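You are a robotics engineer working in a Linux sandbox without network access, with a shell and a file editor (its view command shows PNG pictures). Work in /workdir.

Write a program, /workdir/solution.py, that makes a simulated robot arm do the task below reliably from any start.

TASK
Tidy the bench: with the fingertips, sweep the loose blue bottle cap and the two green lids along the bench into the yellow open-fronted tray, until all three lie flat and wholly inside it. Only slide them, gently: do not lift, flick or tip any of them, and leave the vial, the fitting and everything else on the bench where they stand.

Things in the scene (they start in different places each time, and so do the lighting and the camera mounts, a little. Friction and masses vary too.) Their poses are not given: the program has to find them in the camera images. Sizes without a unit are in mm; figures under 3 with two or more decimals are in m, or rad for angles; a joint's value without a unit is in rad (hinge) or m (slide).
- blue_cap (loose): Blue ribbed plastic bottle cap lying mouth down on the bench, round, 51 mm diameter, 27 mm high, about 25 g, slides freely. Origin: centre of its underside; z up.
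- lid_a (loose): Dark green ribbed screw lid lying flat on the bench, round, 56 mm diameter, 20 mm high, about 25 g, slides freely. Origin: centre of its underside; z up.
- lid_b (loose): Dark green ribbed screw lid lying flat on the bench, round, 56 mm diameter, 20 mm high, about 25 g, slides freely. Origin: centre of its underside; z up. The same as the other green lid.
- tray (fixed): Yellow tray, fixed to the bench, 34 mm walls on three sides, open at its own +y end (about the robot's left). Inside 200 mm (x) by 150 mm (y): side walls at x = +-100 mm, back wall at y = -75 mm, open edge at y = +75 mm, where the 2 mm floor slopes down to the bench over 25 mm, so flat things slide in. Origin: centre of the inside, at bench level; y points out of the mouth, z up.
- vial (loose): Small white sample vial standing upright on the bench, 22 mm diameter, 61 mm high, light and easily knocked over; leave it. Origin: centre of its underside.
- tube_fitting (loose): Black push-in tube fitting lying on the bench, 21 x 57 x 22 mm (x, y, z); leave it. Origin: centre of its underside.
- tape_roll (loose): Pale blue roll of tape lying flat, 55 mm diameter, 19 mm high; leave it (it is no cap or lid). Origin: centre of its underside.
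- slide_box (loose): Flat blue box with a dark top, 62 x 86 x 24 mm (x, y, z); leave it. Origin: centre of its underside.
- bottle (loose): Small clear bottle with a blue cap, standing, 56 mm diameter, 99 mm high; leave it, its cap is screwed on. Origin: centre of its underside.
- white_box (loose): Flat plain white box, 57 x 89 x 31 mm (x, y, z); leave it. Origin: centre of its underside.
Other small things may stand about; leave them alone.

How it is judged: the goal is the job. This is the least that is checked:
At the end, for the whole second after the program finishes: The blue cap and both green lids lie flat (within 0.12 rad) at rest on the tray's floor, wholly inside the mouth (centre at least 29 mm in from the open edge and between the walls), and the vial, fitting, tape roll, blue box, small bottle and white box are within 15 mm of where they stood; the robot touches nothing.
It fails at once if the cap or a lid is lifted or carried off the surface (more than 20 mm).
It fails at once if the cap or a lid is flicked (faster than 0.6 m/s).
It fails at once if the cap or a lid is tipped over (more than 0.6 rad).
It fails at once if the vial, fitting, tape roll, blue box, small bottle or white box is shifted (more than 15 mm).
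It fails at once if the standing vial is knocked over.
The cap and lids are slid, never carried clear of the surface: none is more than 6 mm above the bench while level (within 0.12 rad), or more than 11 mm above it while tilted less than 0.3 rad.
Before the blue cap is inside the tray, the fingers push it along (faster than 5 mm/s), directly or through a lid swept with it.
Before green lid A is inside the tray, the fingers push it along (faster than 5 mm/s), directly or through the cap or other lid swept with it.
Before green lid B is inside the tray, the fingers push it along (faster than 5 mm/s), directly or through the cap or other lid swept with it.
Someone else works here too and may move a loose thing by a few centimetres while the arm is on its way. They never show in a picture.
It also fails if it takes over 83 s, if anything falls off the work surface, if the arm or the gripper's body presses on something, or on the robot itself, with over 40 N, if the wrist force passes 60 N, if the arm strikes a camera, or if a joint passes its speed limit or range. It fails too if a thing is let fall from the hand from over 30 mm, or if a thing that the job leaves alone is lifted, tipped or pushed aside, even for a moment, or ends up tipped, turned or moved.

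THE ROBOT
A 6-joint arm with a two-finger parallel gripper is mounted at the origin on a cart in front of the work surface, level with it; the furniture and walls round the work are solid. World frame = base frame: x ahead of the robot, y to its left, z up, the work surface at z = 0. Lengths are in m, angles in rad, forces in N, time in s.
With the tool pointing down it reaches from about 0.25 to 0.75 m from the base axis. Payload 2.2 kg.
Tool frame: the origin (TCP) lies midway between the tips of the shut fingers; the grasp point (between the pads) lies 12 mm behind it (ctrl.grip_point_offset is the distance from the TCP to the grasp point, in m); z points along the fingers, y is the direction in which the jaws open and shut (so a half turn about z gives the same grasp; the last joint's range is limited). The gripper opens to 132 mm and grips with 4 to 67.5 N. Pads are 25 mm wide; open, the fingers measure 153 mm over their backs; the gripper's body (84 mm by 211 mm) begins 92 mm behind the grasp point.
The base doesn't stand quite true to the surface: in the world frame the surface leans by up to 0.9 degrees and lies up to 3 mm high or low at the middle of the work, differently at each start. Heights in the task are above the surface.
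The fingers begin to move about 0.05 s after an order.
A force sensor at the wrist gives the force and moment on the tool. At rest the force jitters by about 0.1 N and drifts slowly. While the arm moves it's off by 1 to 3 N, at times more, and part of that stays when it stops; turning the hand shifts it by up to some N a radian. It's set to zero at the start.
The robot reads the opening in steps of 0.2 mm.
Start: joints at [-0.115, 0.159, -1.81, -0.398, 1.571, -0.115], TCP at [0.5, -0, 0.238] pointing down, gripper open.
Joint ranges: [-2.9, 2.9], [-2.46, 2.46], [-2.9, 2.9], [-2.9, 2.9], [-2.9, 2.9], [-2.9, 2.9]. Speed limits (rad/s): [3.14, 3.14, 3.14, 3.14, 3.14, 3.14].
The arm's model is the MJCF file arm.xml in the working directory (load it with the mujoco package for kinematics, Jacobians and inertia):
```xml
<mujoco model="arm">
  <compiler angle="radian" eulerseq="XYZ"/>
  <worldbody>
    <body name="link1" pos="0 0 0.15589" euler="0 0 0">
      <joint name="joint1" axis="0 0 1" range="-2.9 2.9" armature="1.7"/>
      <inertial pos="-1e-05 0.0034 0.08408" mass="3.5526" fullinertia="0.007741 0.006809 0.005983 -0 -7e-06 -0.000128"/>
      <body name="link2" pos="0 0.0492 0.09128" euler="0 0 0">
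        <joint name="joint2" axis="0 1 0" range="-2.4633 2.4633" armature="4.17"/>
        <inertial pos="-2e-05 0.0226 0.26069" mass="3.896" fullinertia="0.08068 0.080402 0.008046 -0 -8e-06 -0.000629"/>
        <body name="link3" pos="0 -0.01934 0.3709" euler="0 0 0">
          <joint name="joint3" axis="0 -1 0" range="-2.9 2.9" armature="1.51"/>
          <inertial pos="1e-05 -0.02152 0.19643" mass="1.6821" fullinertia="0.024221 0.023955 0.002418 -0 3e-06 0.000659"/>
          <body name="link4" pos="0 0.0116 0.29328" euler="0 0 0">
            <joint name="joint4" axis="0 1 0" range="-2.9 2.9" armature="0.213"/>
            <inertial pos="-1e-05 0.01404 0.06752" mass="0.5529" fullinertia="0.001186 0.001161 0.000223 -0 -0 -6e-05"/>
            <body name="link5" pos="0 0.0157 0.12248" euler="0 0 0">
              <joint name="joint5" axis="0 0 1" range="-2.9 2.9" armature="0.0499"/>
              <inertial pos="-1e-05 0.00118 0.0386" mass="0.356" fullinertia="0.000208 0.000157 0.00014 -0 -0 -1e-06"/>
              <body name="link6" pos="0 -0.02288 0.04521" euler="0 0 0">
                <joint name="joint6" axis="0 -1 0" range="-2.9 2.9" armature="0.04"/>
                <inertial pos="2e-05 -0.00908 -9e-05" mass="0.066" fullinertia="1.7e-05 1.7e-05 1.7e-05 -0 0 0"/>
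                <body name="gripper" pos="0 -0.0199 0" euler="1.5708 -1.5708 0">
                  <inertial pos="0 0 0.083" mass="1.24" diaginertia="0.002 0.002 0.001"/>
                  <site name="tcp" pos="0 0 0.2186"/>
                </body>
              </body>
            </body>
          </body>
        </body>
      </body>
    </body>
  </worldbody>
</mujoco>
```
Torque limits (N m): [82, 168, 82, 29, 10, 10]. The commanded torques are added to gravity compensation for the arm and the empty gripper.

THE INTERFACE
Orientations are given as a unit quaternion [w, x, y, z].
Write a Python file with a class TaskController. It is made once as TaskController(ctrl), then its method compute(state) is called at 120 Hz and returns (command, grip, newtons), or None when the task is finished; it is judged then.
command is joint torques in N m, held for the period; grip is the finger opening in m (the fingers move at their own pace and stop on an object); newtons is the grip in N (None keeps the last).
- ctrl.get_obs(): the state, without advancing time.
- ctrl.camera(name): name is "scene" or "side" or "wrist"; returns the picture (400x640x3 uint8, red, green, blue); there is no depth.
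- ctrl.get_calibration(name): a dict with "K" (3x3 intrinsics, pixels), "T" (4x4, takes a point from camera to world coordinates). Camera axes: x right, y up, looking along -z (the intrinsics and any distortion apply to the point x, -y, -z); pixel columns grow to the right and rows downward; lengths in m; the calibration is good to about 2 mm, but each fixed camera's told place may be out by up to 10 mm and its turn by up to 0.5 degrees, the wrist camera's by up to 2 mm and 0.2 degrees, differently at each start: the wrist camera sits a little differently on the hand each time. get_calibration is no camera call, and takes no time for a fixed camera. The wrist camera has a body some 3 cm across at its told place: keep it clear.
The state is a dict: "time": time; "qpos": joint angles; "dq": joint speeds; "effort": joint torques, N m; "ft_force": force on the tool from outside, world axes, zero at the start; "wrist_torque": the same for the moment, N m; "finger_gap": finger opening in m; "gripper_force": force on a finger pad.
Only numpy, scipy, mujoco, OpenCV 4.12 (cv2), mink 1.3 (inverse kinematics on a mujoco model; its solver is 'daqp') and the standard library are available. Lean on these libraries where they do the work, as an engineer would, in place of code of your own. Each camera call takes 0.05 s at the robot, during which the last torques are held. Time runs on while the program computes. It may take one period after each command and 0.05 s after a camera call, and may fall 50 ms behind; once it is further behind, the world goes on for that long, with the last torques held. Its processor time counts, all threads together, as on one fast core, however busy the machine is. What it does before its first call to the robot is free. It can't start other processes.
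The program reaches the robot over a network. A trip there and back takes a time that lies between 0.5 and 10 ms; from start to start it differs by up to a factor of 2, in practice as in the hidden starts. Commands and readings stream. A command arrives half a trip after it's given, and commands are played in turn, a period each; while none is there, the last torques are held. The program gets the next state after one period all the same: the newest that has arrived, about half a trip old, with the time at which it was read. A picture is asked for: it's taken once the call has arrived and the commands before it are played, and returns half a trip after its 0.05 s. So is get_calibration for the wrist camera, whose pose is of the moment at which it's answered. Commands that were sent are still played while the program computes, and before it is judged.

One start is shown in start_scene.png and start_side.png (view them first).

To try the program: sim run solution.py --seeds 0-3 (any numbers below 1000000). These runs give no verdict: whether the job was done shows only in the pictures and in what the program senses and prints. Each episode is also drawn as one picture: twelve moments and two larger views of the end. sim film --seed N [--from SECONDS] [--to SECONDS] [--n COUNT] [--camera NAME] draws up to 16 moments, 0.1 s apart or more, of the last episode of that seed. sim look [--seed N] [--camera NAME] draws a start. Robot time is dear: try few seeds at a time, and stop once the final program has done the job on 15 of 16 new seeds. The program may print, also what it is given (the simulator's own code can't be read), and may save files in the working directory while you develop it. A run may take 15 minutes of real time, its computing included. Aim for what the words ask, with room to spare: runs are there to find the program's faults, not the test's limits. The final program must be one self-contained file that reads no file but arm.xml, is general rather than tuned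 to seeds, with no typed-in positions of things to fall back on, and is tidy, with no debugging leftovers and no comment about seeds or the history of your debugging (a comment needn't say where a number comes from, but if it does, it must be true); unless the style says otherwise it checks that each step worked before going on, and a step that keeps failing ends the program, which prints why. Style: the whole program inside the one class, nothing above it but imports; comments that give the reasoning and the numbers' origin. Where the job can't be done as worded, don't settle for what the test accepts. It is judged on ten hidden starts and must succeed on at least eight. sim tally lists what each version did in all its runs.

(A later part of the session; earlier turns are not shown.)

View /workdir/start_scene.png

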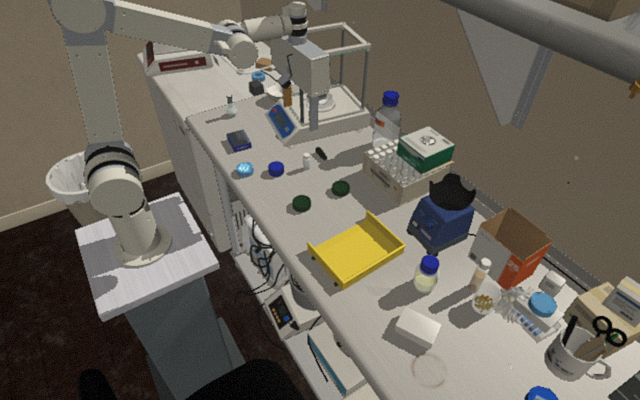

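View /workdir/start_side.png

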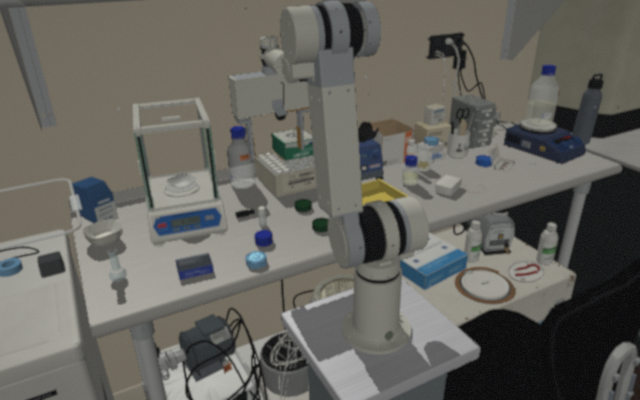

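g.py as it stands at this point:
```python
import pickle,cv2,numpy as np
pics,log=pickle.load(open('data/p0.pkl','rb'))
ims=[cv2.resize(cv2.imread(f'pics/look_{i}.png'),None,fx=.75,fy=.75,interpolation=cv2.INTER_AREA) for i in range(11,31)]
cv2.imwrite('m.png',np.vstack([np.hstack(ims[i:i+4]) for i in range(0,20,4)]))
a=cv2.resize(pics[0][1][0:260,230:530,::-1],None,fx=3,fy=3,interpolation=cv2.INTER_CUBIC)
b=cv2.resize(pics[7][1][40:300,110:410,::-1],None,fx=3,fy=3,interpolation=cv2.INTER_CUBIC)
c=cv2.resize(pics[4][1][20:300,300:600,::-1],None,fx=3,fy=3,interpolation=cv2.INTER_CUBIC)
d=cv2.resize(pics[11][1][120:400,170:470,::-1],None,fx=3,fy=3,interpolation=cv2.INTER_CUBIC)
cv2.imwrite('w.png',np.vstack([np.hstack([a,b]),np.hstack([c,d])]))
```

```bash
cd /workdir; cat > solution.py <<'E'
import itertools
from types import SimpleNamespace

import cv2
import mink
import mujoco
import numpy as np
from scipy.interpolate import PchipInterpolator
from scipy.optimize import linear_sum_assignment
from scipy.spatial.transform import Rotation


class TaskController:
    """Sweeps the cap and the two lids (the "discs") into the tray, one by one.

    The half-open fingers form a fork whose two front edges cradle a disc without
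    gripping it, so it centres itself and can be steered along a curve. The wrist
    camera faces the way the fork moves. It maps the bench and checks on the disc
    before and during each push. The bench's height is found by touch.

    A hand pose is (x, y, z, heading), fingers down. Methods that take time are
    generators that yield one command per control period. Units: m, rad, N, s.
    """

    DT = 1 / 120

    # Sizes from the task. The wall's thickness and the vial's top were measured in pictures.
    DISCS = {"blue cap": (0.0255, 0.027), "green lid": (0.028, 0.020)}  # radius, height
    TRAY_HALF = np.array([0.100, 0.075])
    WALL, WALL_HEIGHT, FLOOR, RAMP = 0.004, 0.034, 0.002, 0.025
    VIAL_RADIUS, VIAL_TOP_RADIUS, VIAL_HEIGHT = 0.011, 0.010, 0.060
    PAD_HALF, FINGER = 0.0125, 0.0105  # half a pad's width; a fingertip's thickness
    BODY_HALF, BODY_HEIGHT = np.array([0.042, 0.1055]), 0.104

    # Goals in the tray's frame. The back corners are filled first, the middle last:
    # that leaves 20 mm to the walls, 10 mm between discs, and all well past the ramp.
    CORNER_SLOTS = np.array([[-0.052, -0.035], [0.052, -0.035]])
    MIDDLE_SLOT = np.array([0.0, 0.005])

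    GAP = 0.031         # the fork meets a disc some 35 deg off its axis, and is no wider than a lid
    STANDOFF = 0.010    # the fingers land this far behind a disc
    PUSH_HEIGHT = 0.008  # 6 mm over the tray's floor, yet below the middle of a lid
    LOW_HOVER = 0.040   # just over the cap
    HOVER = 0.110       # over the tallest loose thing, the 99 mm bottle
    PUSH_SPEED = 0.06   # a tenth of what counts as a flick
    LEG = 0.075         # distance pushed between two looks
    BUMP = 8.0          # well over the force sensor's error in motion; a disc needs under 1 N
    TRIES = 5           # pushes allowed for each disc
    DEADLINE = 72.0     # no push is begun later, so that it ends within the 83 s

    # The map covers the part of the bench in reach, in 1 mm cells; rows run along x.
    CELL, MAP_ORIGIN, MAP_SHAPE = 0.001, np.array([0.22, -0.52]), (580, 840)

    # About 80 % of the torque that each joint needed to keep turning slowly.
    FRICTION = np.array([4.2, 8.2, 4.0, 1.25, 0.2, 0.6])
    BANDWIDTH = 28.0  # rad/s; keeps a good phase margin with the network's delay

    def __init__(self, ctrl):
        self.ctrl = ctrl
        self.state = ctrl.get_obs()
        self.model = mujoco.MjModel.from_xml_path("arm.xml")
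        self.data = mujoco.MjData(self.model)
        self.reference = mink.Configuration(self.model)
        self.tcp_task = mink.FrameTask("tcp", "site", position_cost=1.0, orientation_cost=1.0)
        self.limits = [mink.ConfigurationLimit(self.model)]
        self.restart_servo()

        self.touches = []
        self.plane = np.zeros(3)  # the bench: z = plane . (x, y, 1)
        self.tray = None
        self.vial = None
        self.discs = []
        self.things = np.zeros(self.MAP_SHAPE, bool)  # in the way of discs and fingers
        self.tall = np.zeros(self.MAP_SHAPE, bool)    # in the way of the gripper's body
        self.job = self.tidy()

    def compute(self, state):
        self.state = state
        try:
            return next(self.job, None)
        except RuntimeError as reason:
            print(f"Stopped at {state['time']:.1f} s: {reason}")
            return None

    # ------------------------------------------------------------------ the job

    def tidy(self):
        yield from self.survey()
        while waiting := [disc for disc in self.discs if not self.is_home(disc)]:
            if self.state["time"] > self.DEADLINE:
                raise RuntimeError(f"no time is left, with {len(waiting)} not yet in the tray")
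            plan = self.best_plan(waiting)
            if plan is None:
                yield from self.look_around(np.mean([disc.xy for disc in waiting], axis=0))
                plan = self.best_plan(waiting)
            if plan is None:
                raise RuntimeError("no clear way into the tray for what is left")
            disc = plan.disc
            disc.tries += 1
            trouble = (yield from self.land_behind(plan)) or (yield from self.push(plan))
            yield from self.move_up(self.HOVER)
            yield from self.look()
            if trouble:
                print(f"{disc.kind}, try {disc.tries}: {trouble}")
            if disc.tries >= self.TRIES and not self.is_home(disc):
                raise RuntimeError(f"the {disc.kind} is not in the tray after {disc.tries} tries")
            if all(map(self.is_home, self.discs)):
                yield from self.confirm()
        print("Done. Centres in the tray's frame (mm):",
              *(f"{disc.kind} {np.round(1000 * self.to_tray(disc.xy))}" for disc in self.discs))

    def survey(self):
        """Find the tray, the discs, what stands about, and the height of the bench."""
        start = self.pose.copy()
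        tray_xy = yield from self.spot_tray()
        right = yield from self.photograph()
        yield from self.move(start + [0, 0.03, 0, 0])
        left = yield from self.photograph()
        self.map_tall_things(left, right)

        # The tray opens to about +y. Facing it, with the camera over its middle,
        # the whole outline shows clear of the fingers.
        yield from self.move([tray_xy[0], tray_xy[1] + 0.05, 0.26, -np.pi / 2])
        above = yield from self.photograph()
        self.tray = self.fit_tray(above)
        yield from self.move([*self.tray.xy, self.LOW_HOVER, self.tray.heading])
        if not (yield from self.touch_down(self.FLOOR)):
            raise RuntimeError("the tray's floor was not felt where it was seen")
        yield from self.move_up(self.HOVER)

        self.tray = self.fit_tray(above)  # again, now that its height is known
        for view in (above, right, left):
            self.digest(view)
        if len(self.discs) < 3 or self.vial is None:
            yield from self.look_around(start[:2])
        if len(self.discs) < 3:
            raise RuntimeError(f"only {len(self.discs)} of the cap and two lids were found")
        if self.vial is None:
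            raise RuntimeError("the vial was not found, so no path is known to be safe")

    def look_around(self, xy):
        """Two looks from high up, placed so that the fingers hide different parts."""
        yield from self.move_up(0.24)
        for shift in ([0.04, -0.04], [-0.04, 0.02]):
            yield from self.move([*(xy + shift), 0.24, 0.0])
            yield from self.look()

    def land_behind(self, plan):
        """Set the fork down behind the disc. Returns what went wrong, or None.

        Someone may have moved things, so the plan is checked from every height.
        """
        landing = self.hand_poses(plan)[0]
        for height in (self.HOVER, self.LOW_HOVER):
            pose = [*landing[:2], self.bench_z(landing[:2]) + height, landing[3]]
            if not (yield from self.move(pose, speed=0.3 if height == self.HOVER else 0.12)):
                return "the hand met something on its way"
            if trouble := (yield from self.check(plan, 0, tolerance=0.005)):
                return trouble
        if not (yield from self.touch_down()):
            return "the fingers did not land on the bench"
        yield from self.move_up(self.PUSH_HEIGHT)
        return (yield from self.check(plan, 0, tolerance=0.006))

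    def push(self, plan):
        """Push the disc along its path, leg by leg. Returns what went wrong, or None."""
        poses = self.hand_poses(plan)
        legs = int(np.ceil(plan.length / self.LEG))
        stops = np.linspace(0, len(poses) - 1, legs + 1).round().astype(int)
        trouble = None
        for begin, end in itertools.pairwise(stops):
            if (yield from self.follow(poses[begin + 1:end + 1], self.PUSH_SPEED, self.BUMP)):
                # Pose 0 is the landing, so pose i goes with point i - 1 of the path.
                trouble = yield from self.check(plan, end - 1, tolerance=0.008)
            else:
                trouble = "the push met resistance"
            if trouble:
                break
        # Back away before rising, or the pads would rub up the disc's rim.
        back = -0.8 * self.STANDOFF * self.unit(self.pose[3])
        yield from self.follow([self.pose + [*back, 0, 0]], self.PUSH_SPEED)
        return trouble

    def check(self, plan, index, tolerance):
        """Look: is the disc at this point of its path, and is the rest still free?"""
        seen = yield from self.look()
        if not any(disc is plan.disc for disc in seen):
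            return "it is not in sight"
        error = np.linalg.norm(plan.disc.xy - plan.path[index])
        if error > tolerance:
            return f"it is {1000 * error:.0f} mm from where it was expected"
        if index < len(plan.path) - 1:
            rooms = self.rooms(plan.disc, plan.path[None, index:], plan.heading[None, index:])
            if rooms.fingers.min() < 0.001 or rooms.disc.min() < min(0, rooms.disc[0, 0] - 0.003):
                return "something is now in the way"
        return None

    def confirm(self):
        """See all three at once from over the tray, so that the last word is fresh."""
        for height in (0.16, 0.24):
            xy = self.tray.xy - 0.03 * self.unit(self.tray.heading)
            yield from self.move([*xy, height, self.tray.heading])
            if len((yield from self.look())) == 3:
                return
        raise RuntimeError("the cap and both lids could not all be seen in the tray")

    def is_home(self, disc):
        """Between the walls, and wholly on the flat floor with 5 mm to spare."""
        x, y = self.to_tray(disc.xy)
        front = self.TRAY_HALF[1] - self.RAMP - disc.radius - 0.005
        return abs(x) < self.TRAY_HALF[0] and -self.TRAY_HALF[1] < y < front

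    # ----------------------------------------------------------------- planning

    def best_plan(self, waiting):
        """The cheapest push of any waiting disc to any free slot, or None."""
        home = [self.to_tray(disc.xy) for disc in self.discs if self.is_home(disc)]
        slots = [slot for slot in self.CORNER_SLOTS
                 if all(np.linalg.norm(slot - xy) > 0.06 for xy in home)] or [self.MIDDLE_SLOT]
        plans = [self.plan_push(disc, self.from_tray(np.array(slots))) for disc in waiting]
        return min(filter(None, plans), key=lambda plan: plan.cost, default=None)

    def plan_push(self, disc, goals):
        """Choose among a fan of cubic Bezier curves; the fork heads along the tangent."""
        choices = itertools.product(
            range(len(goals)),
            np.radians(np.arange(-100, 101, 10)),  # first heading, from the tray's
            np.radians([-24, -12, 0, 12, 24]),     # last heading
            (0.12, 0.33, 0.6), (0.33, 0.6))        # the two handles, as shares of the distance
        which, first, last, lead, tail = np.array(list(choices)).T
        goal = goals[which.astype(int)]
        span = np.linalg.norm(goal - disc.xy, axis=1, keepdims=True)
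        controls = np.stack([
            np.broadcast_to(disc.xy, goal.shape),
            disc.xy + span * lead[:, None] * self.unit(self.tray.heading + first),
            goal - span * tail[:, None] * self.unit(self.tray.heading + last),
            goal], axis=1)
        t = np.linspace(0, 1, 36)[:, None]
        path = np.hstack([(1 - t) ** 3, 3 * t * (1 - t) ** 2, 3 * t ** 2 * (1 - t), t ** 3]) @ controls
        tangent = np.hstack([(1 - t) ** 2, 2 * t * (1 - t), t ** 2]) @ np.diff(controls, axis=1)
        heading = np.unwrap(np.arctan2(tangent[..., 1], tangent[..., 0]))
        heading += 2 * np.pi * np.round((self.tray.heading - heading[:, -1:]) / (2 * np.pi))

        rooms = self.rooms(disc, path, heading)
        turn = np.abs(np.diff(heading))
        wrist = np.arctan2(path[..., 1], path[..., 0]) - heading  # joint 6, to about 0.2 rad
        allowed = ((rooms.fingers.min(1) > 0.004)
                   # A disc that starts close to something may pass it, but no closer.
                   & (rooms.disc.min(1) > min(0.003, rooms.disc[0, 0] - 0.0015))
                   & (np.abs(wrist).max(1) < 2.75) & (turn.max(1) < 0.45))
        if not allowed.any():
            return None

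        # The cost is in metres of path. Room is worth a detour up to 25 mm, some five
        # times the error of the map and the arm together.
        length = np.linalg.norm(np.diff(path, axis=1), axis=2).sum(1)
        cost = length + 0.04 * turn.sum(1) + 0.1 * turn.max(1)
        for room in (rooms.disc, rooms.fingers, rooms.body):
            squeeze = np.maximum(0, 1 - room / 0.025) ** 2
            cost += 0.3 * squeeze.max(1) + 0.6 * squeeze.mean(1)
        best = np.argmin(np.where(allowed, cost, np.inf))
        return SimpleNamespace(disc=disc, path=path[best], heading=heading[best],
                               length=length[best], cost=cost[best])

    def rooms(self, disc, path, heading):
        """The free space round the disc, the fingers and the gripper's body along paths."""
        blocked = self.things.astype(np.uint8)
        for other in self.discs:
            if other is not disc:
                self.draw_circle(blocked, other.xy, other.radius, 1)
        # The fingers thicken by some 6 mm up to the vial's height.
        self.draw_circle(blocked, self.vial, self.VIAL_RADIUS + 0.006, 1)
        walls = (self.TRAY_HALF + self.WALL / 2) * [[-1, 1], [-1, -1], [1, -1], [1, 1]]
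        cv2.polylines(blocked, [self.cells(self.from_tray(walls))], False, 1,
                      round(self.WALL / self.CELL))
        low, high = (cv2.distanceTransform(np.uint8(grid == 0), cv2.DIST_L2, 5) * self.CELL
                     for grid in (blocked, self.tall))

        ahead = self.unit(heading)
        aside = self.unit(heading + np.pi / 2)
        tcp = path - self.cradle(disc) * ahead

        def least(field, alongs, acrosses):
            return np.min([self.lookup(field, tcp + a * ahead + b * aside)
                           for a in alongs for b in acrosses], axis=0)

        inner, outer = self.GAP / 2, self.GAP / 2 + self.FINGER + 0.002
        fingers = least(low, (self.PAD_HALF, -0.005, -self.PAD_HALF - self.STANDOFF),
                        (-outer, -inner, inner, outer))
        depth, width = self.BODY_HALF
        body = least(high, (depth, 0, -depth - self.STANDOFF), np.array([-1, -0.6, 0.6, 1]) * width)
        return SimpleNamespace(disc=self.lookup(low, path) - disc.radius, fingers=fingers, body=body)

    def cradle(self, disc):
        """How far a disc's centre is ahead of the TCP when it touches both pads' edges."""
        return self.PAD_HALF + np.sqrt(disc.radius ** 2 - (self.GAP / 2) ** 2)

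    def hand_poses(self, plan):
        """The landing pose, then one pose for each point of the disc's path."""
        xy = plan.path - self.cradle(plan.disc) * self.unit(plan.heading)
        xy = np.vstack([xy[0] - self.STANDOFF * self.unit(plan.heading[0]), xy])
        heading = np.r_[plan.heading[0], plan.heading]
        return np.column_stack([xy, self.bench_z(xy) + self.PUSH_HEIGHT, heading])

    # ------------------------------------------------------------------- seeing

    def look(self):
        """Update the map from a new picture. Returns the discs seen in it."""
        return self.digest((yield from self.photograph()))

    def photograph(self):
        """Take a wrist picture at rest and sort its pixels by colour."""
        yield from self.rest()
        calibration = self.ctrl.get_calibration("wrist")
        image = self.ctrl.camera("wrist")
        view = SimpleNamespace(image=image, K=np.array(calibration["K"]),
                               T=np.array(calibration["T"]), P=self.projection(calibration))
        view.clear = ~self.hand_mask(view)

        # Colours are taken relative to the pale bench, which cancels the light's tint.
        smooth = cv2.GaussianBlur(image, (0, 0), 0.8)
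        hsv = cv2.cvtColor(smooth, cv2.COLOR_RGB2HSV)
        pale = (cv2.inRange(hsv, (0, 0, 80), (180, 90, 255)) > 0) & view.clear
        if pale.sum() < 5000:
            raise RuntimeError("the wrist camera does not see the bench")
        bench = np.percentile(smooth[pale][::16], 75, axis=0)
        balanced = cv2.transform(smooth, np.diag(bench.min() / bench))
        hsv = cv2.cvtColor(balanced, cv2.COLOR_RGB2HSV)
        view.colour = {
            "green lid": cv2.inRange(hsv, (43, 28, 6), (92, 255, 255)) > 0,  # glare pales it
            "blue cap": cv2.inRange(hsv, (109, 80, 20), (132, 255, 255)) > 0,  # the tape's hue is less
            "tray": cv2.inRange(hsv, (15, 120, 40), (40, 255, 255)) > 0}
        # A shadow stays grey and keeps over 40 % of the light; a thing is coloured or darker.
        view.thing = (hsv[..., 1] > 55) | (hsv[..., 2] < 0.37 * bench.min())
        return view

    def hand_mask(self, view):
        """The pixels hidden by the fingers and the gripper's body, generously."""
        tcp, rotation = self.tool_frame()
        inner = self.state["finger_gap"] / 2 - 0.003
        root = -self.BODY_HEIGHT
        parts = [[(x, y, z) for x in (-0.046, 0.046) for y in (-0.11, 0.11) for z in (root, root - 0.04)]
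                 + [(x, y, root + 0.012) for x in (-0.03, 0.03) for y in (-0.11, 0.11)]]
        for side in (-1, 1):
            parts.append([(x, side * y, z) for z, half, thick in ((0.002, 0.015, 0.016), (root, 0.02, 0.034))
                          for x in (-half, half) for y in (inner, inner + thick)])
        mask = np.zeros(view.image.shape[:2], np.uint8)
        for corners in parts:
            pixels = (tcp + np.array(corners) @ rotation.T) @ view.P[:, :3].T + view.P[:, 3]
            hull = cv2.convexHull(np.int32(pixels[:, :2] / pixels[:, 2:]))
            cv2.fillConvexPoly(mask, hull, 1)
        return mask > 0

    def digest(self, view):
        """Enter a picture in the map; what it shows replaces what was known."""
        seen = []
        for kind, count in (("blue cap", 1), ("green lid", 2)):
            seen += self.track(kind, count, self.find_discs(view, kind)[:count])
        self.find_vial(view)

        things = self.footprint(view, view.thing, 0.004, 0.016)
        found = np.uint8(things > 0)
        # The discs and the tray are known by shape, so their pixels are left out.
        for disc in self.discs:
            self.draw_circle(found, disc.xy, disc.radius + 0.003, 0)
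        tray = (self.TRAY_HALF + 2 * self.WALL) * [[-1, 1], [-1, -1], [1, -1], [1, 1]]
        cv2.fillConvexPoly(found, self.cells(self.from_tray(tray)), 0)
        found = cv2.morphologyEx(found, cv2.MORPH_OPEN, np.ones((5, 5), np.uint8))
        self.things = np.where(things != 0, found > 0, self.things)
        for disc in seen:
            self.things = self.draw_circle(np.uint8(self.things), disc.xy, disc.radius, 0) > 0
        return seen

    def find_discs(self, view, kind):
        """Centres of round patches of this kind's colour and size, the best first."""
        radius, height = self.DISCS[kind]
        evidence = self.footprint(view, view.colour[kind], 0.001, height - 0.001)
        half = round(radius / self.CELL) + 6
        r = np.hypot(*np.mgrid[-half:half + 1, -half:half + 1]) * self.CELL
        inside, ring = r <= radius, (r > radius + 0.002) & (r < radius + 0.006)
        template = np.float32(inside) - np.float32(~inside & (r < radius + 0.006))
        evidence = np.pad(evidence, half)
        blobs = cv2.connectedComponentsWithStats(np.uint8(evidence > 0))[2][1:]
        hits = []
        for col, row, width, depth, _ in blobs[blobs[:, 4] > 0.5 * inside.sum()]:
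            patch = np.float32(evidence[row - half:row + depth + half, col - half:col + width + half])
            score = cv2.matchTemplate(patch, template, cv2.TM_CCORR) / inside.sum()
            for _ in range(2):  # two lids that touch make one blob
                _, best, _, (j, i) = cv2.minMaxLoc(score)
                window = patch[i:i + 2 * half + 1, j:j + 2 * half + 1]
                xy = self.MAP_ORIGIN + self.CELL * np.array([row + i - half, col + j - half])
                if (np.mean(window[inside] > 0) > 0.65 and np.mean(window[inside] < 0) < 0.2
                        and np.mean(window[ring] > 0) < 0.2
                        # The blue cap screwed on the bottle is behind the tray.
                        and self.to_tray(xy)[1] > -self.TRAY_HALF[1]):
                    hits.append((best, xy))
                cv2.circle(score, (j, i), round(1.7 * radius / self.CELL), -1, -1)
        return [xy for _, xy in sorted(hits, key=lambda hit: -hit[0])]

    def track(self, kind, count, centres):
        """Match centres to the known discs of a kind, and enter those that are new."""
        known = [disc for disc in self.discs if disc.kind == kind]
        distance = np.array([[np.linalg.norm(xy - disc.xy) for disc in known] for xy in centres])
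        distance = distance.reshape(len(centres), len(known))
        matches = dict(zip(*linear_sum_assignment(distance ** 2)))
        seen = []
        for i, xy in enumerate(centres):
            radius = self.DISCS[kind][0]
            if i in matches and (len(known) == count or distance[i, matches[i]] < 2 * radius):
                disc = known[matches[i]]
                disc.xy = xy
            elif len(known) < count:
                disc = SimpleNamespace(kind=kind, radius=radius, xy=xy, tries=0)
                self.discs.append(disc)
                known.append(disc)
            else:
                continue
            seen.append(disc)
        return seen

    def find_vial(self, view):
        """The vial has the bench's colour, so it is found by the round edge of its top.

        The score is the mean of cos 2(gradient's direction - radial direction) round
        a circle: 1 for a perfect rim, whether lighter or darker than what is behind.
        """
        grey = np.log(cv2.GaussianBlur(np.float32(view.image).sum(2), (0, 0), 0.8) + 12)
        top = self.rectify(view, grey, self.VIAL_HEIGHT)
        gx, gy = (cv2.Sobel(top, -1, *order) / 8 for order in ((1, 0), (0, 1)))
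        power = gx ** 2 + gy ** 2 + 0.006 ** 2  # the floor mutes the picture's noise
        y, x = np.mgrid[-13:14, -13:14] * self.CELL
        ring = np.exp(-0.5 * ((np.hypot(x, y) - self.VIAL_TOP_RADIUS) / 0.0008) ** 2)
        ring, angle = ring / ring.sum(), 2 * np.arctan2(y, x)
        score = (cv2.filter2D((gx ** 2 - gy ** 2) / power, -1, ring * np.cos(angle))
                 + cv2.filter2D(2 * gx * gy / power, -1, ring * np.sin(angle)))
        white = self.rectify(view, np.uint8(view.clear & ~view.thing), self.VIAL_HEIGHT)
        score *= cv2.erode(white, cv2.getStructuringElement(cv2.MORPH_ELLIPSE, (15, 15)))
        if self.vial is not None:  # it can only have been moved by a few centimetres
            score *= self.draw_circle(np.zeros(self.MAP_SHAPE, np.uint8), self.vial, 0.07, 1)
        _, best, _, (col, row) = cv2.minMaxLoc(score)
        if best > 0.58:
            self.vial = self.MAP_ORIGIN + self.CELL * np.array([row, col])

    def spot_tray(self):
        """Roughly where the tray is: the biggest yellow patch in the scene camera."""
        yield from self.rest()
        hsv = cv2.cvtColor(cv2.medianBlur(self.ctrl.camera("scene"), 3), cv2.COLOR_RGB2HSV)
        yellow = cv2.inRange(hsv, (17, 150, 70), (36, 255, 255))
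        count, _, stats, centres = cv2.connectedComponentsWithStats(yellow)
        if count < 2:
            raise RuntimeError("the scene camera shows no yellow tray")
        pixel = centres[1 + np.argmax(stats[1:, cv2.CC_STAT_AREA])]
        P = self.projection(self.ctrl.get_calibration("scene"))
        x, y, w = np.linalg.solve(P[:, [0, 1, 3]], [*pixel, 1])
        return np.array([x, y]) / w

    def fit_tray(self, view):
        """Seen from over its middle, the tray's outline is the top of its walls."""
        top = self.rectify(view, np.uint8(view.colour["tray"] & view.clear), self.WALL_HEIGHT)
        contours, _ = cv2.findContours(top, cv2.RETR_EXTERNAL, cv2.CHAIN_APPROX_SIMPLE)
        if not contours:
            raise RuntimeError("the wrist camera does not see the tray")
        box = cv2.boxPoints(cv2.minAreaRect(max(contours, key=cv2.contourArea)))
        corners = self.MAP_ORIGIN + self.CELL * box[:, ::-1]
        short, long = sorted(np.diff(corners[:3], axis=0), key=np.linalg.norm)
        size = np.linalg.norm([long, short], axis=1)
        if np.abs(size - 2 * self.TRAY_HALF - [2 * self.WALL, self.WALL]).max() > 0.012:
            raise RuntimeError(f"the yellow patch measures {np.round(1000 * size)} mm: not the tray")
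        out = short / size[1] * np.sign(short[1])  # the mouth is at the robot's left
        return SimpleNamespace(xy=corners.mean(0) + out * self.WALL / 2,
                               axes=np.array([[out[1], -out[0]], out]),
                               heading=np.arctan2(-out[1], -out[0]))

    def map_tall_things(self, left, right):
        pass

    def footprint(self, view, mask, bottom, top):
        """Map cells under an upright thing: +1 yes, -1 no, 0 hidden.

        Such a thing covers a cell both at its bottom and at its top. Asking for
        both removes the smear that perspective gives its outline.
        """
        evidence = np.where(mask, np.float32(1), np.float32(-1)) * view.clear
        low, high = (self.rectify(view, evidence, z, cv2.INTER_NEAREST) for z in (bottom, top))
        return np.minimum(low, high)

    def rectify(self, view, picture, height, interpolation=cv2.INTER_LINEAR):
        """Resample a picture on the map's cells, lifted to a height over the bench."""
        to_xy = np.array([[0, self.CELL, self.MAP_ORIGIN[0]], [self.CELL, 0, self.MAP_ORIGIN[1]], [0, 0, 1]])
        to_world = np.array([[1, 0, 0], [0, 1, 0], self.plane + [0, 0, height], [0, 0, 1]])
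        return cv2.warpPerspective(picture, view.P @ to_world @ to_xy, self.MAP_SHAPE[::-1],
                                   flags=interpolation | cv2.WARP_INVERSE_MAP)

    # ----------------------------------------------------------------- geometry

    @staticmethod
    def projection(calibration):
        """The 3x4 matrix from world points to pixels."""
        return calibration["K"] @ np.diag([1, -1, -1]) @ np.linalg.inv(calibration["T"])[:3]

    @staticmethod
    def unit(angle):
        return np.stack([np.cos(angle), np.sin(angle)], axis=-1)

    def to_tray(self, xy):
        return (xy - self.tray.xy) @ self.tray.axes.T

    def from_tray(self, xy):
        return self.tray.xy + xy @ self.tray.axes

    def bench_z(self, xy):
        return xy @ self.plane[:2] + self.plane[2]

    def cells(self, xy):
        """(column, row) of the map, the order in which OpenCV draws."""
        return np.int32(np.rint((xy - self.MAP_ORIGIN) / self.CELL))[..., ::-1].copy()

    def lookup(self, grid, xy):
        col, row = np.moveaxis(self.cells(xy), -1, 0)
        return grid[row.clip(0, grid.shape[0] - 1), col.clip(0, grid.shape[1] - 1)]

    def draw_circle(self, grid, xy, radius, value):
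        return cv2.circle(grid, self.cells(xy).tolist(), round(radius / self.CELL), value, -1)

    # ------------------------------------------------------------------- moving

    def touch_down(self, raised=0.0):
        """Feel for the surface, `raised` over the bench, and refit the bench's plane.

        The bench may be 3 mm off and lean by 0.9 deg, so it is sought within 9 mm.
        """
        xy, heading = self.pose[:2], self.pose[3]
        expected = self.bench_z(xy) + raised
        if not (yield from self.follow([[*xy, expected + 0.009, heading]], 0.06, 5.0)):
            return False
        yield from self.hold(0.1)
        if (yield from self.follow([[*xy, expected - 0.011, heading]], 0.012, 4.0)):
            return False
        self.touches.append([*self.pose[:2], self.pose[2] - raised])

        # A touch is good to about 0.5 mm and the lean is about 0.01 rad: their ratio
        # weighs a prior that keeps the plane level in directions not yet spanned.
        touches = np.array(self.touches)
        mean = touches.mean(0)
        slope = np.linalg.lstsq(np.vstack([touches[:, :2] - mean[:2], 0.05 * np.eye(2)]),
                                np.r_[touches[:, 2] - mean[2], 0, 0], rcond=None)[0]
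        self.plane = np.r_[slope, mean[2] - slope @ mean[:2]]
        return True

    def move_up(self, height):
        """Go straight up to a height over the bench; unguarded, as it may leave a contact."""
        z = self.bench_z(self.pose[:2]) + height
        if z > self.pose[2]:
            yield from self.follow([[*self.pose[:2], z, self.pose[3]]], 0.2)

    def move(self, pose, speed=0.3):
        """A straight move through free space. If it meets something, it backs off 20 mm."""
        start = self.pose.copy()
        if (yield from self.follow([pose], speed, 1.5 * self.BUMP)):
            return True
        share = min(1.0, 0.02 / (np.linalg.norm(start[:3] - self.pose[:3]) + 1e-6))
        yield from self.follow([self.pose + share * (start - self.pose)], 0.06)
        return False

    def follow(self, poses, speed, max_force=np.inf):
        """Pass smoothly through poses. Stops and returns False if the force changes too much."""
        poses = np.vstack([self.pose, poses])
        # Turning counts as distance, so the hand turns at 1.7 rad/s in a fast move
        # and at 0.8 rad/s in a push at most.
        steps = np.linalg.norm(np.diff(poses, axis=0) * [1, 1, 1, max(0.075, speed / 1.7)], axis=1)
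        along = np.r_[0, np.cumsum(steps + 1e-9)]
        curve = PchipInterpolator(along, poses)
        # A constant speed averaged over a smooth window gives gentle starts and stops.
        cruise = np.ones(int(np.ceil(along[-1] / speed / self.DT)))
        window = np.hanning(round((0.25 + speed) / self.DT))
        progress = np.cumsum(np.convolve(cruise, window))
        baseline = np.array(self.state["ft_force"])
        change = np.zeros(3)
        for pose in curve(along[-1] * progress / progress[-1]):
            change += 0.5 * (self.state["ft_force"] - baseline - change)
            if np.linalg.norm(change) > max_force:
                self.restart_servo()
                return False
            yield self.servo(pose)
        return True

    def hold(self, seconds):
        for _ in range(round(seconds / self.DT)):
            yield self.servo(self.pose)

    def rest(self):
        """Settle, then leave the arm to its joints' friction.

        The last torque is held while a picture is taken and studied, and zero is the
        one torque that is safe to hold for any length of time.
        """
        yield from self.hold(0.08)
        self.integral[:] = 0
        yield np.zeros(6), self.GAP, 20.0

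    def tool_frame(self):
        """The measured TCP position and orientation."""
        self.data.qpos[:] = self.state["qpos"]
        mujoco.mj_kinematics(self.model, self.data)
        site = self.data.site("tcp")
        return site.xpos.copy(), site.xmat.reshape(3, 3).copy()

    def restart_servo(self):
        """Take the arm's present place as the one wanted."""
        tcp, rotation = self.tool_frame()
        self.pose = np.r_[tcp, np.arctan2(rotation[1, 0], rotation[0, 0])]
        self.reference.update(np.array(self.state["qpos"]))
        self.velocity, self.acceleration, self.integral = np.zeros((3, 6))

    def servo(self, pose):
        """One period of computed-torque PID control with friction feedforward."""
        self.pose = np.array(pose)
        down = Rotation.from_euler("xz", [np.pi, pose[3]]).as_matrix()
        self.tcp_task.set_target(
            mink.SE3.from_rotation_and_translation(mink.SO3.from_matrix(down), self.pose[:3]))
        error = self.reference.q - self.state["qpos"]
        velocity = mink.solve_ik(self.reference, [self.tcp_task], self.DT, "daqp",
                                 damping=1e-8, limits=self.limits)
        self.reference.integrate_inplace(velocity, self.DT)
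        wanted = np.clip((velocity - self.velocity) / self.DT, -10, 10)
        self.acceleration += 0.5 * (wanted - self.acceleration)
        self.velocity = velocity

        self.tool_frame()
        mujoco.mj_comPos(self.model, self.data)
        mujoco.mj_makeM(self.model, self.data)
        inertia = np.zeros((6, 6))
        mujoco.mj_fullM(self.model, self.data, inertia)
        w = self.BANDWIDTH
        self.integral += inertia @ error * 0.2 * w ** 3 * self.DT
        self.integral = np.clip(self.integral, -self.FRICTION - 0.5, self.FRICTION + 0.5)
        torque = inertia @ (self.acceleration + w * w * error + 1.7 * w * (velocity - self.state["dq"]))
        torque += self.integral + self.FRICTION * np.tanh(velocity / 0.008)
        return torque, self.GAP, 20.0
E
cat > dbg.txt <<'E'


import pickle, time as _t, os
_Base = TaskController
class TaskController(_Base):
    def __init__(s, ctrl):
        s.L=[]; s.V=[]; s.PL=[]; s.M=[]
        super().__init__(ctrl)
    def servo(s, pose):
        prev=s.pose.copy(); out=super().servo(pose); p,R=s.tool_frame()
        s.L.append(np.r_[s.state['time'],prev,p,np.arctan2(R[1,0],R[0,0]),s.state['ft_force'],s.state['qpos'],s.state['finger_gap'],out[0]])
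        return out
    def photograph(s):
        v=yield from super().photograph(); v.t=s.state['time']; v.gap=s.state['finger_gap']; v.q=np.array(s.state['qpos']); s.V.append(v); return v
    def digest(s,v):
        old=[d.xy for d in s.discs]; ov=s.vial
        r=super().digest(v); v.discs=[(d.kind,d.xy) for d in r]; v.vial=s.vial; v.plane=s.plane; v.map=np.packbits(s.things)
        if ov is not None and np.linalg.norm(ov-s.vial)>.006: print(f'  t={v.t:.1f} VIAL moved',ov,s.vial)
        for d,o in zip(s.discs,old):
            if np.linalg.norm(d.xy-o)>.006 and not (s.PL and d is s.PL[-1].disc and s.pose[2]<.02): print(f'  t={v.t:.1f} {d.kind} moved',o,d.xy)
        return r
    def best_plan(s,w):
        p=super().best_plan(w)
        if p:
            r=s.rooms(p.disc,p.path[None],p.heading[None]); s.PL.append(p); p.errs=[]
            print(f"t={s.state['time']:.1f} {p.disc.kind} {p.disc.xy.round(3)} hd {np.degrees(p.heading[[0,-1]]).round()} room d/f/b {r.disc.min()*1e3:.0f} {r.fingers.min()*1e3:.0f} {min(r.body.min()*1e3,999):.0f}")
        return p
    def check(s,p,i,tolerance):
        r=yield from super().check(p,i,tolerance); p.errs.append(round(1e3*float(np.linalg.norm(p.disc.xy-p.path[i])),1)); return r
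    def compute(s,st):
        r=super().compute(st)
        if r is None:
            print('errs',[p.errs for p in s.PL]); 
            if s.touches: T=np.array(s.touches); print('touch mm',(T[:,2]*1e3).round(1),'res',((T[:,2]-s.bench_z(T[:,:2]))*1e3).round(1))
            k=len(os.listdir('data')); print('dump',k)
            for v in s.V: del v.colour, v.thing
            pickle.dump(dict(L=np.array(s.L),V=s.V,PL=s.PL,tray=s.tray,tall=s.tall,plane=s.plane),open(f'data/r{k}.pkl','wb'))
        return r
E
cat > off.py <<'E'
import pickle,cv2,numpy as np,time
from solution import TaskController as T
import mujoco
from scipy.optimize import least_squares
pics,log=pickle.load(open('data/p0.pkl','rb'))
class C:
    def get_obs(s): return dict(qpos=log[0,7:13],dq=np.zeros(6),finger_gap=.132,time=0,ft_force=np.zeros(3))
    def get_calibration(s,n): return s.p[2]
    def camera(s,n): return s.p[1]
def run(g):
    try:
        while 1: next(g)
    except StopIteration as e: return e.value
c=C();t=T(c);c.p=pics[0];print(run(t.spot_tray()))
V=[]
for p in pics:
    if p[0]!='wrist':continue
    r=log[np.argmin(abs(log[:,0]-p[4]))];t.state=dict(t.state,qpos=r[7:13],finger_gap=r[40]);t.restart_servo();c.p=p
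    V.append(run(t.photograph()))
t.tray=t.fit_tray(V[2]);print(t.tray)
O=[]
for v in V:
    t0=time.time();s=t.digest(v);print([(d.kind,d.xy.round(3)) for d in s],t.vial,time.time()-t0)
    o=v.image[...,::-1].copy();o[~v.clear]=o[~v.clear]//2+np.uint8([0,0,90]);O.append(o)
t0=time.time();p=t.best_plan(t.discs);print(time.time()-t0,p.cost,p.heading)
m=cv2.cvtColor(np.uint8(t.things)*255,8);cv2.polylines(m,[t.cells(p.path)],False,(0,0,255));O.append(cv2.resize(m[::-1,::-1],(640,400)))
cv2.imwrite('m.png',np.vstack([np.hstack(O[i:i+3]) for i in (0,3,6)]))
E
python off.py
```

View /workdir/m.png

```text
[ 0.4790464 -0.3049386]
Traceback (most recent call last):
  File "/workdir/off.py", line 20, in <module>
    t.tray=t.fit_tray(V[2]);print(t.tray)
           ~~~~~~~~~~^^^^^^
  File "/workdir/solution.py", line 468, in fit_tray
    raise RuntimeError(f"the yellow patch measures {np.round(1000 * size)} mm: not the tray")
RuntimeError: the yellow patch measures [195. 157.] mm: not the tray
```

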